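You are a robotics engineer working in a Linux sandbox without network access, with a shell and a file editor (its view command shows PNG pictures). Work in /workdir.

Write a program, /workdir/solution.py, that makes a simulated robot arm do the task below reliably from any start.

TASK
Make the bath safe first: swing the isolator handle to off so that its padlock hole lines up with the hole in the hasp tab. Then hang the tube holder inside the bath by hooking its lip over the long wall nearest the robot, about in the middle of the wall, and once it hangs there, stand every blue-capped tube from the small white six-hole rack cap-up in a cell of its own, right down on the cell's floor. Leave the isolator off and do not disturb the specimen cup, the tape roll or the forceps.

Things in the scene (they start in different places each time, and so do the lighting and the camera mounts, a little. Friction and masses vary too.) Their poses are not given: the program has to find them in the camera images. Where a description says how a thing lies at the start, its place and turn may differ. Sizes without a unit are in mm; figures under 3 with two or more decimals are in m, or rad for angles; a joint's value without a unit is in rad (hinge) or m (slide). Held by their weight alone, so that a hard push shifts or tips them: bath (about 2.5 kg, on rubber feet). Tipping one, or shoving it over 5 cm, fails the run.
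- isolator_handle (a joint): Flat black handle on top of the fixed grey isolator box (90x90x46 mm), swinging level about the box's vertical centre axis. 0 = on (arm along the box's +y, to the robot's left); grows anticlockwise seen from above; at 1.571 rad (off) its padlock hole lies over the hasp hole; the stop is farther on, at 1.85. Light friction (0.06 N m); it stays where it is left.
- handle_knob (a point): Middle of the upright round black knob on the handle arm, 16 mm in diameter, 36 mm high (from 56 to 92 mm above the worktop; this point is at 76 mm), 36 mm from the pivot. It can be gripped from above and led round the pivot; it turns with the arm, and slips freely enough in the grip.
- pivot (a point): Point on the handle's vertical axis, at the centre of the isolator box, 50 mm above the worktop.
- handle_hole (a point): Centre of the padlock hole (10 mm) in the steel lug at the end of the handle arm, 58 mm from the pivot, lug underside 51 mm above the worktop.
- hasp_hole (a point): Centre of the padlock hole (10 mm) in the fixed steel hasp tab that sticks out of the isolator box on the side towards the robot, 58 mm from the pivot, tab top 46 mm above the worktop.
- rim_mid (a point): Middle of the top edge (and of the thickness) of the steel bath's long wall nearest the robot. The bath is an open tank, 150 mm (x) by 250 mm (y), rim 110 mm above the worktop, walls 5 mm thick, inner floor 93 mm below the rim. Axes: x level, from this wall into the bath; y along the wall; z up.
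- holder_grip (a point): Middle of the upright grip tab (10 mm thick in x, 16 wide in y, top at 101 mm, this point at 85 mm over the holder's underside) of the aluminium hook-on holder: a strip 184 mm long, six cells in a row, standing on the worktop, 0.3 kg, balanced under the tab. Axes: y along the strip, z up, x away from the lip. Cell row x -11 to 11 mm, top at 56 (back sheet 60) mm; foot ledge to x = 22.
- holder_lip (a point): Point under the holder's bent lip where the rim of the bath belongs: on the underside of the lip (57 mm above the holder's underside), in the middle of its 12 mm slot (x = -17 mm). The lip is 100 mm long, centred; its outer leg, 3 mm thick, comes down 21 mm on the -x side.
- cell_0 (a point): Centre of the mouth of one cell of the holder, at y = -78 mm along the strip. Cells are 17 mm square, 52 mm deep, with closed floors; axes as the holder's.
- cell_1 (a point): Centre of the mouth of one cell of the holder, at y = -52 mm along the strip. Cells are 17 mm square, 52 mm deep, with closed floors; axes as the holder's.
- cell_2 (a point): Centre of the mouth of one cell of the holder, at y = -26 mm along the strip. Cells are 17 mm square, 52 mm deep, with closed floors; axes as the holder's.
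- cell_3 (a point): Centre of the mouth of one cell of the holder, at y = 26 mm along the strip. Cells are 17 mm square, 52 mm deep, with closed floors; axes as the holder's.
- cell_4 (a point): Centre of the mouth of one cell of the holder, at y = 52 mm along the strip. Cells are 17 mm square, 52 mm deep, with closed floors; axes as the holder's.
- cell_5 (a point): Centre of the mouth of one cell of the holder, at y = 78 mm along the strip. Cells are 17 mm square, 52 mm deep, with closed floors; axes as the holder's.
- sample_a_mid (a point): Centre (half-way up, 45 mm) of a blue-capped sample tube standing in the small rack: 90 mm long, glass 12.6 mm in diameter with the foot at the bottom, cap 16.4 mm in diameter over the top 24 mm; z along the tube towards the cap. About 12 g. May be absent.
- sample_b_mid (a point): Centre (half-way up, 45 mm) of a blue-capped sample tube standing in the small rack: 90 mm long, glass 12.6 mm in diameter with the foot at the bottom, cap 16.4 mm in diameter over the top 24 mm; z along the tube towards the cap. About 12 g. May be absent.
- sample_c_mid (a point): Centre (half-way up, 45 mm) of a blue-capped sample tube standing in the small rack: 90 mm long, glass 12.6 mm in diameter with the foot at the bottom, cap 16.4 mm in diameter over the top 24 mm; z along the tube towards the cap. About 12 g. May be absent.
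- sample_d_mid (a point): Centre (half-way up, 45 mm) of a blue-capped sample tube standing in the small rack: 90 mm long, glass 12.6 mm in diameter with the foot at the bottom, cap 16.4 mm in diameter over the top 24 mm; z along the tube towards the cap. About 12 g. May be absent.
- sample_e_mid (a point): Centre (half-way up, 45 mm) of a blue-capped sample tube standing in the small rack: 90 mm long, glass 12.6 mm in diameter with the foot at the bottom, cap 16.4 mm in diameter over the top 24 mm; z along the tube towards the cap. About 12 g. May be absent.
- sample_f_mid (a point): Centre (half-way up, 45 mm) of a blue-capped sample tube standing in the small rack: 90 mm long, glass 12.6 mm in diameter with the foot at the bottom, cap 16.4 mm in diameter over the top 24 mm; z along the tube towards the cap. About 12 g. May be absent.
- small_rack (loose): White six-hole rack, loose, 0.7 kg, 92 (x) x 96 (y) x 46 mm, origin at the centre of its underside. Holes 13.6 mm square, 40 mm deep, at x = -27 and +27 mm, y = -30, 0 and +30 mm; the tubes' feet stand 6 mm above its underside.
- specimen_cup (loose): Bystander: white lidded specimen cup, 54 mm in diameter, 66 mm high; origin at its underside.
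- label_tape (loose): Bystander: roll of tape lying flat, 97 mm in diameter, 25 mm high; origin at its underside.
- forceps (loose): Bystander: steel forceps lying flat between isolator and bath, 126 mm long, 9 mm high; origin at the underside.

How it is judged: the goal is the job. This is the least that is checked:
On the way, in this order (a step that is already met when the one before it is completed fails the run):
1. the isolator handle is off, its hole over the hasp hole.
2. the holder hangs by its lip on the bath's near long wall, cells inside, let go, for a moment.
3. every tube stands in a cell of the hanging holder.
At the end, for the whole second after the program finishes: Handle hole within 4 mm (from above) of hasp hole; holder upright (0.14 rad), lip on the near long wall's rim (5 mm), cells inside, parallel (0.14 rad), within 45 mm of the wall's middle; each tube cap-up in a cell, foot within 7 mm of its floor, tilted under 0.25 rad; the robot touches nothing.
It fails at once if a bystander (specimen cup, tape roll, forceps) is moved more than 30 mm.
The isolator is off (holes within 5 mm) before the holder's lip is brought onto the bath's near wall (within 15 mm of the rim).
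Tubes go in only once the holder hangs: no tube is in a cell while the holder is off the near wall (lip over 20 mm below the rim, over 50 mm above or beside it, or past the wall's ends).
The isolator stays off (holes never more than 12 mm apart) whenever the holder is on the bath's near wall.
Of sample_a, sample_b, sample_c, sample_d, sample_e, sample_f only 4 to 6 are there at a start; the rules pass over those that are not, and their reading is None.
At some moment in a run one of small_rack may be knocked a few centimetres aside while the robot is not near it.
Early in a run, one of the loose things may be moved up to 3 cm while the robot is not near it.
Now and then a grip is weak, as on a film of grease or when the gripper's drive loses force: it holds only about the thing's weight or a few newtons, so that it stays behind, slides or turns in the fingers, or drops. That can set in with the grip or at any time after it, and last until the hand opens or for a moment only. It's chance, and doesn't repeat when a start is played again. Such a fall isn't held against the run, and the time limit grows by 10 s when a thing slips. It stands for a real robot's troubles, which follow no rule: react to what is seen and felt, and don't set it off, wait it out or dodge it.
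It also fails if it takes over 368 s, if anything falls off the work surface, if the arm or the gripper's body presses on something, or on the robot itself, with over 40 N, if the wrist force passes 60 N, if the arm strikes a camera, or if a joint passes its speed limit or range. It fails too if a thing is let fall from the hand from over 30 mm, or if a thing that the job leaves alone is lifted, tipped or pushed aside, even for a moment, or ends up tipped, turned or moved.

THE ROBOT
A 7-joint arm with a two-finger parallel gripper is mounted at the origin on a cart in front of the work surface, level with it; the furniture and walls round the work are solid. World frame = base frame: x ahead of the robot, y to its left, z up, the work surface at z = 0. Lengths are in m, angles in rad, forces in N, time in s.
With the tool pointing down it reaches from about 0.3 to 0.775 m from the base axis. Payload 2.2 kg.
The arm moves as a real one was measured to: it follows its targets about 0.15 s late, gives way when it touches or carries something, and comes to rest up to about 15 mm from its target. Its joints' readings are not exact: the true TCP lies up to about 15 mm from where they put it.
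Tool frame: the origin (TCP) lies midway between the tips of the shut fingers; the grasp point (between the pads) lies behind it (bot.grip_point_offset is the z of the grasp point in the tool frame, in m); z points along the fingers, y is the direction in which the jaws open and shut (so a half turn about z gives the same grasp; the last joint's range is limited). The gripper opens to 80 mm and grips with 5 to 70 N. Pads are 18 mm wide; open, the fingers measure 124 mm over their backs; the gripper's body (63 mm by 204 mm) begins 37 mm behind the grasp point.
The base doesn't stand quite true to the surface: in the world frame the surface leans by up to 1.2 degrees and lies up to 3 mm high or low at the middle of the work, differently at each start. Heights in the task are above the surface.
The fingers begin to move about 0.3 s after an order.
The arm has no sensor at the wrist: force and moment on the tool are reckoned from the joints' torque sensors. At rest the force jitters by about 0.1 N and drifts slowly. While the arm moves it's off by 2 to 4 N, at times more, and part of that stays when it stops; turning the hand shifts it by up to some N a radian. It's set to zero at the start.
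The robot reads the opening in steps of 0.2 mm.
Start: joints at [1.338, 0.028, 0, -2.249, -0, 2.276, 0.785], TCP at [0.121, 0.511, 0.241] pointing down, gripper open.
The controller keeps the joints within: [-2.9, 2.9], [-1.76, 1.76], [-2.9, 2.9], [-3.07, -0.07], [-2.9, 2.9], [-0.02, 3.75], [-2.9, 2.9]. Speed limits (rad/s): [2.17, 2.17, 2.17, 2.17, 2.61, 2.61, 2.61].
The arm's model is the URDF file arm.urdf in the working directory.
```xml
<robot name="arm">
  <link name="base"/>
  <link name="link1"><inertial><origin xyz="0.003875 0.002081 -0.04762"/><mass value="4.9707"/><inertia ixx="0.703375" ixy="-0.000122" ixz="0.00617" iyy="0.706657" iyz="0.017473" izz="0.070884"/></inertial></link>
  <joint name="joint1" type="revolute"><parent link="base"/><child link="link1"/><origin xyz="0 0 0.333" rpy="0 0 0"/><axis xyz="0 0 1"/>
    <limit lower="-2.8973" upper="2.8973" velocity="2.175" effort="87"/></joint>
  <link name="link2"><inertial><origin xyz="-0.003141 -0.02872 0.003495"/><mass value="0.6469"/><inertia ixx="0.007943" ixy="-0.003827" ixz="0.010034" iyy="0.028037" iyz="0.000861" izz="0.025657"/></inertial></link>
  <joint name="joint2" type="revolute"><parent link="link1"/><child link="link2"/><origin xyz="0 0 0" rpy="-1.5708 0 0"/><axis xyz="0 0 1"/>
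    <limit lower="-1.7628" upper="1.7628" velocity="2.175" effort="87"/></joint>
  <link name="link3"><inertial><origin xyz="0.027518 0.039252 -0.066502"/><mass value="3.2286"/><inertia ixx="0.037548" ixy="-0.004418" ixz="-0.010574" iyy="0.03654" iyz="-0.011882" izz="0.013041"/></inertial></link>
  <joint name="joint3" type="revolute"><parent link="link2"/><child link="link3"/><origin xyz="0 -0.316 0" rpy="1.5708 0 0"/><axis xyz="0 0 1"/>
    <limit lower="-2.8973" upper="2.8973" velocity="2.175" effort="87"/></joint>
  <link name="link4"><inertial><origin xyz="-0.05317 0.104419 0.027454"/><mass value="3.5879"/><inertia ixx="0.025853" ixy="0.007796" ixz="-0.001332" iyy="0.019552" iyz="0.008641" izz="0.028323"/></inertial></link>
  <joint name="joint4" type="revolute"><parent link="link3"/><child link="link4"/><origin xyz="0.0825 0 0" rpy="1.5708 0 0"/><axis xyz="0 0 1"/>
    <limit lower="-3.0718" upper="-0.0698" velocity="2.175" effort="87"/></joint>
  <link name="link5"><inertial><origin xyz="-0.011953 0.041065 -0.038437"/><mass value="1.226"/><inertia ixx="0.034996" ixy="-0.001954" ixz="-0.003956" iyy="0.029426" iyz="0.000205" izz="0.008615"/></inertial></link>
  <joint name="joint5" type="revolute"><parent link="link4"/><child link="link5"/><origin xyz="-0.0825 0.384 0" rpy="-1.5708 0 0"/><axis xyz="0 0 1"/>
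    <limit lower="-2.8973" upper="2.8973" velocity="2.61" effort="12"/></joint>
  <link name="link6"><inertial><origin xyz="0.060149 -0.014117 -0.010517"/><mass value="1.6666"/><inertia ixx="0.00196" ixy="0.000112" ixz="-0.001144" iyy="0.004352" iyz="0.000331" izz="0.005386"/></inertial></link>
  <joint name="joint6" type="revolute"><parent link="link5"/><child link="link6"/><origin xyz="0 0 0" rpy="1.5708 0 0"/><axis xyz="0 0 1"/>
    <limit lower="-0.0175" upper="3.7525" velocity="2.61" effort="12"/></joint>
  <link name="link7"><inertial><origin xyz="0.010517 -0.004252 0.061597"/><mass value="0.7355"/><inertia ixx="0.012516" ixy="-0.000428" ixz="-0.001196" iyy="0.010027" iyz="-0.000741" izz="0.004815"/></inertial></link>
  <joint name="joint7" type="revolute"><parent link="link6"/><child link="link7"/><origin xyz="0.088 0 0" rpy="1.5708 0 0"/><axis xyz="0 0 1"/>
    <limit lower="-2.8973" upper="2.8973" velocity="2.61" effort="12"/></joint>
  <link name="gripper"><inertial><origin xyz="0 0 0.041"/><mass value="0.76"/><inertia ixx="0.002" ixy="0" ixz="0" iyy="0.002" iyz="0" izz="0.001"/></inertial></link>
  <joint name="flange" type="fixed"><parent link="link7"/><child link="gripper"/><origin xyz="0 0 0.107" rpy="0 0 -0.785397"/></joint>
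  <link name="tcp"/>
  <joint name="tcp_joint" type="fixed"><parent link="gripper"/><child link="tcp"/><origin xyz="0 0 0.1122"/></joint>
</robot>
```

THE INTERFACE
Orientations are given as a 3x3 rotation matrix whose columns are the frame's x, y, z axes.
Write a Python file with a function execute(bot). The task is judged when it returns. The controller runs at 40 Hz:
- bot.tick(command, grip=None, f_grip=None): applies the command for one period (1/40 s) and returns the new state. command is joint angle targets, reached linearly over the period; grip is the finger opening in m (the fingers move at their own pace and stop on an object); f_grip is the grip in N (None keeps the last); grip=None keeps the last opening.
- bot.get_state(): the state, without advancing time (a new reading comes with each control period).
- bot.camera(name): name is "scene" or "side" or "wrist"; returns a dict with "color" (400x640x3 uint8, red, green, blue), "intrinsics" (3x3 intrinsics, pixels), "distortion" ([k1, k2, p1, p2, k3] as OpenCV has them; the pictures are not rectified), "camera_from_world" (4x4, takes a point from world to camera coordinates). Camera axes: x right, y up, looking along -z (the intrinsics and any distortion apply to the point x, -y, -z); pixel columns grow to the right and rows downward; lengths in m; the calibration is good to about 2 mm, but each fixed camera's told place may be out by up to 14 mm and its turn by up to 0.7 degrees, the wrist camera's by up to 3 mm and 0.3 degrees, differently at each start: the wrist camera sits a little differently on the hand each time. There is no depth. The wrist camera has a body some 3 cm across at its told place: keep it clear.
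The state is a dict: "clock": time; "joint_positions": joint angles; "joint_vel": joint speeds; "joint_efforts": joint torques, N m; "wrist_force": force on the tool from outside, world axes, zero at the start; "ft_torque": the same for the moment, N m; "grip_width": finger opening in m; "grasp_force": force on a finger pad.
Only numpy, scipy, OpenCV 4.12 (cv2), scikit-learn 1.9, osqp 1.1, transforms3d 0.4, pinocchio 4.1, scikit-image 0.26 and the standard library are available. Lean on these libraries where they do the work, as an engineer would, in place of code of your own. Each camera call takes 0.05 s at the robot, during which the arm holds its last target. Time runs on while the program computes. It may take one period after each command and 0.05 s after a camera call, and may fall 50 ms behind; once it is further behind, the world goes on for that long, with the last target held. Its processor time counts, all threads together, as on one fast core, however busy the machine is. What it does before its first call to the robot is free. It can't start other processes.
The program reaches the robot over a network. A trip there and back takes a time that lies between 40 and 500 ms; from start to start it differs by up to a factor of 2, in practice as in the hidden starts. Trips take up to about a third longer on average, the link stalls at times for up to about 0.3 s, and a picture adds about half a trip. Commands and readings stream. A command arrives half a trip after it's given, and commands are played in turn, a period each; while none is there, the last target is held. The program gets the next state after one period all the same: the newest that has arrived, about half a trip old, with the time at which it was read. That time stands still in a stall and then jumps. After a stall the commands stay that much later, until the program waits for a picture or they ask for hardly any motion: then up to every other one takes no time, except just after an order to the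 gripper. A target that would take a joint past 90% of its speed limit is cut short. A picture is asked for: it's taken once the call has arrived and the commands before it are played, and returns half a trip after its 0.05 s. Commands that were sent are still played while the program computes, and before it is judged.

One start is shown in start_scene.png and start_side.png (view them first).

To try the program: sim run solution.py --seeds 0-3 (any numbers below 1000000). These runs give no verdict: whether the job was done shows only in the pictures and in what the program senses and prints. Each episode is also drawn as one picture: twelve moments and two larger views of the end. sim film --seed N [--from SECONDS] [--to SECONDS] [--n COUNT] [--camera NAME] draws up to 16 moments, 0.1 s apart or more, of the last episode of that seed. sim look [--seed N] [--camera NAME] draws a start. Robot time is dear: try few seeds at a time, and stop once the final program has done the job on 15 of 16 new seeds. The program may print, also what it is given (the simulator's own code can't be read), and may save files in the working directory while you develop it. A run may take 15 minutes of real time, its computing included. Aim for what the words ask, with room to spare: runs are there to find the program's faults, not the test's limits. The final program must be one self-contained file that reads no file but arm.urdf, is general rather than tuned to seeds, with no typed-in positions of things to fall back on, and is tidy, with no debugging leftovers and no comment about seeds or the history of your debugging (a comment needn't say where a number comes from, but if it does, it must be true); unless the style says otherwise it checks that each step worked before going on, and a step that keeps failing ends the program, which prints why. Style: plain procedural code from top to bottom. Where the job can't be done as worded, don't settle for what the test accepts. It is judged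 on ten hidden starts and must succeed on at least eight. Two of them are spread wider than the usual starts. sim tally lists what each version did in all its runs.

```bash
cd /workdir; ls -la; sim --help; nproc; free -g; python3 --version
```

View /workdir/start_scene.png

View /workdir/start_side.png

```text
total 796
drwxr-xr-x  3 agent agent   4096 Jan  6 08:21 .
drwxr-xr-x 23 root  root    4096 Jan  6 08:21 ..
-rw-r--r--  1 agent agent   3571 Jan  1  1970 arm.urdf
drwxr-xr-x  2 agent agent   4096 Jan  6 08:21 pics
-rw-r--r--  1 agent agent 406307 Jan  1  1970 start_scene.png
-rw-r--r--  1 agent agent 385729 Jan  1  1970 start_side.png
usage: sim [-h] {run,look,film,tally} ...

positional arguments:
  {run,look,film,tally}

options:
  -h, --help            show this help message and exit
4
               total        used        free      shared  buff/cache   available
Mem:               7           0           6           0           0           7
Swap:              0           0           0
Python 3.13.15
```

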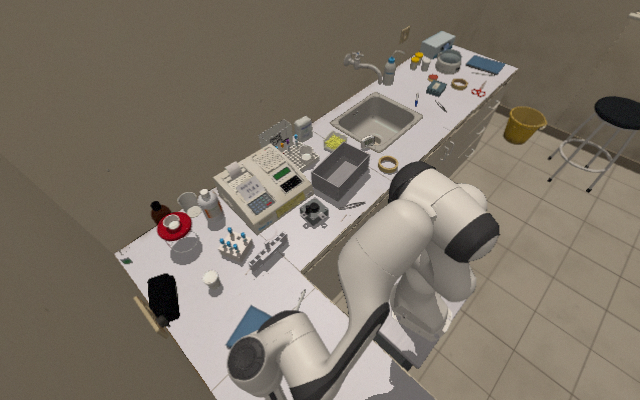

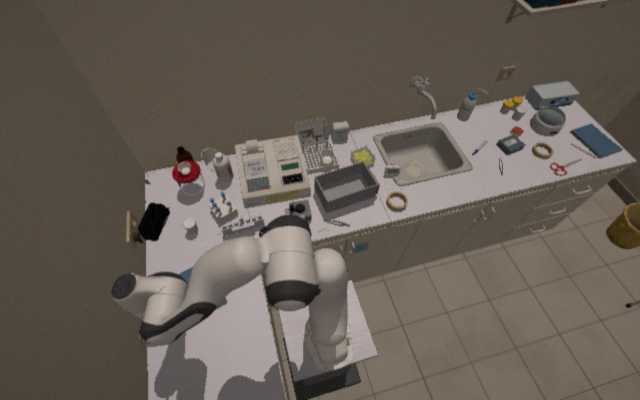

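```bash
cd /workdir; ls -la pics; for c in run look film tally; do sim $c --help; done; cat arm.urdf | head -5; python3 -c "import cv2, pinocchio, scipy; print(cv2.__version__, pinocchio.__version__, scipy.__version__)"; python3 -c "import matplotlib"; sim tally
```

```bash
cd /workdir; python3 -c "
import cv2
a=cv2.imread('start_scene.png');b=cv2.imread('start_side.png')
cv2.imwrite('/tmp/a.png',cv2.resize(a[110:310,140:420],None,fx=5,fy=5,interpolation=cv2.INTER_CUBIC))
cv2.imwrite('/tmp/b.png',cv2.resize(b[100:280,140:440],None,fx=5,fy=5,interpolation=cv2.INTER_CUBIC))"
```

View /tmp/a.png

```text
total 8
drwxr-xr-x 2 agent agent 4096 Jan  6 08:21 .
drwxr-xr-x 3 agent agent 4096 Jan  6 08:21 ..
usage: sim run [-h] [--seeds SEEDS] [--film] program

positional arguments:
  program

options:
  -h, --help     show this help message and exit
  --seeds SEEDS
  --film
usage: sim look [-h] [--seed SEED] [--camera CAMERA]

options:
  -h, --help       show this help message and exit
  --seed SEED
  --camera CAMERA
usage: sim film [-h] [--seed SEED] [--from START] [--to STOP] [--n N]
                [--camera CAMERA]

options:
  -h, --help       show this help message and exit
  --seed SEED
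  --from START
  --to STOP
  --n N
  --camera CAMERA
usage: sim tally [-h] [program]

positional arguments:
  program

options:
  -h, --help  show this help message and exit
<robot name="arm">
  <link name="base"/>
  <link name="link1"><inertial><origin xyz="0.003875 0.002081 -0.04762"/><mass value="4.9707"/><inertia ixx="0.703375" ixy="-0.000122" ixz="0.00617" iyy="0.706657" iyz="0.017473" izz="0.070884"/></inertial></link>
  <joint name="joint1" type="revolute"><parent link="base"/><child link="link1"/><origin xyz="0 0 0.333" rpy="0 0 0"/><axis xyz="0 0 1"/>
    <limit lower="-2.8973" upper="2.8973" velocity="2.175" effort="87"/></joint>
4.12.0 4.1.0 1.16.1
no runs yet
Traceback (most recent call last):
  File "<string>", line 1, in <module>
    import matplotlib
ModuleNotFoundError: No module named 'matplotlib'
```

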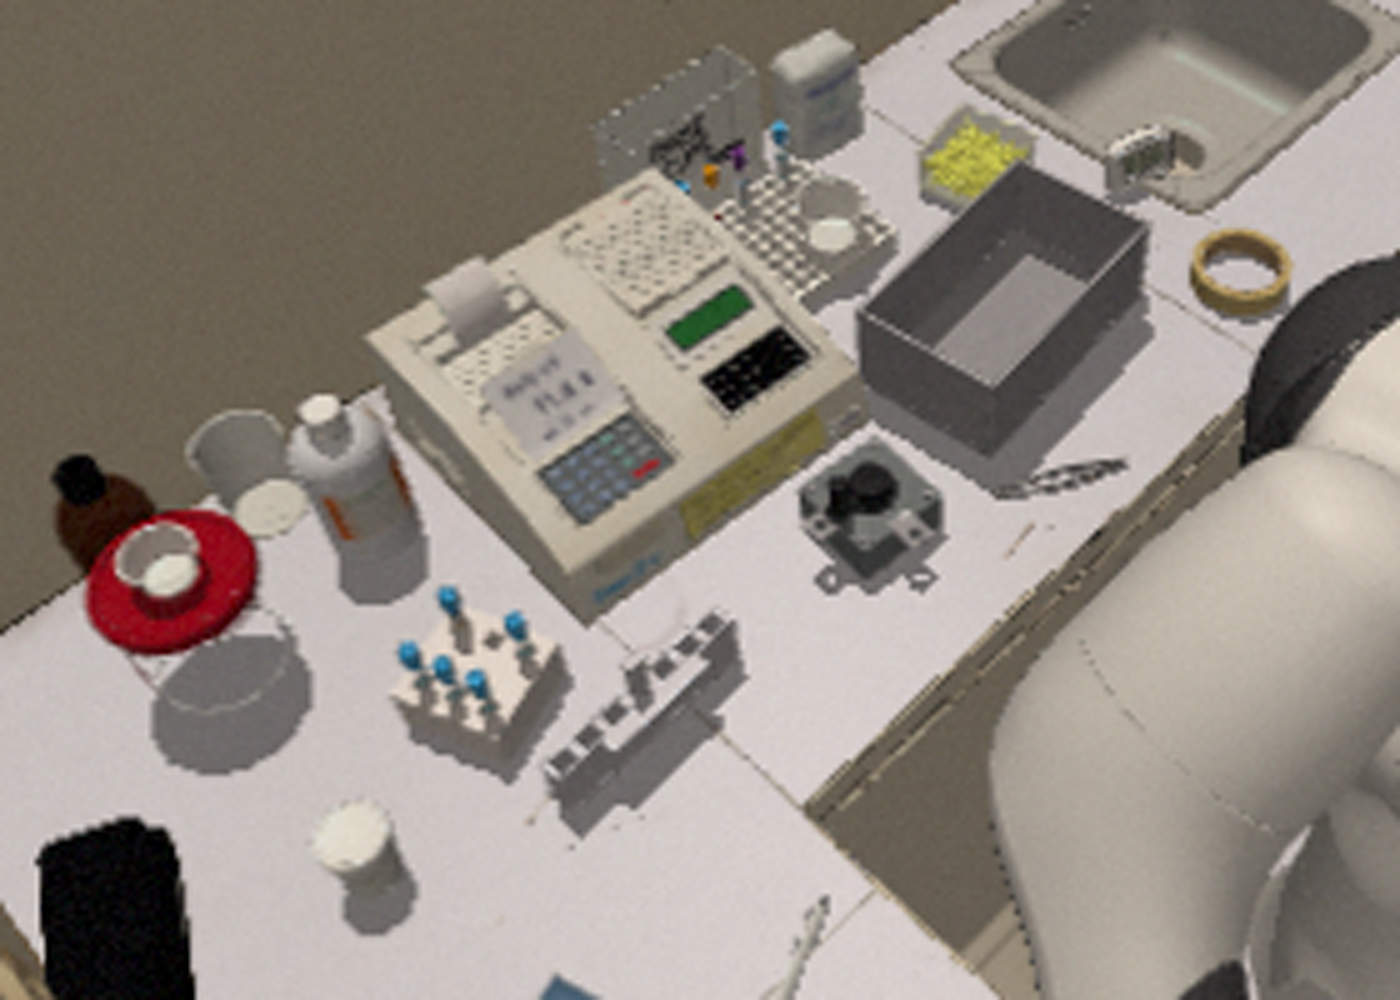

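```bash
cd /workdir; for s in 0 1 2 3 4 5; do sim look --seed $s --camera side; done; sim look --seed 0 --camera wrist; sim look --seed 0; ls pics
```

```text
picture: /workdir/pics/look_1.png
picture: /workdir/pics/look_2.png
picture: /workdir/pics/look_3.png
picture: /workdir/pics/look_4.png
picture: /workdir/pics/look_5.png
picture: /workdir/pics/look_6.png
picture: /workdir/pics/look_7.png
picture: /workdir/pics/look_8.png
look_1.png
look_2.png
look_3.png
look_4.png
look_5.png
look_6.png
look_7.png
look_8.png
```

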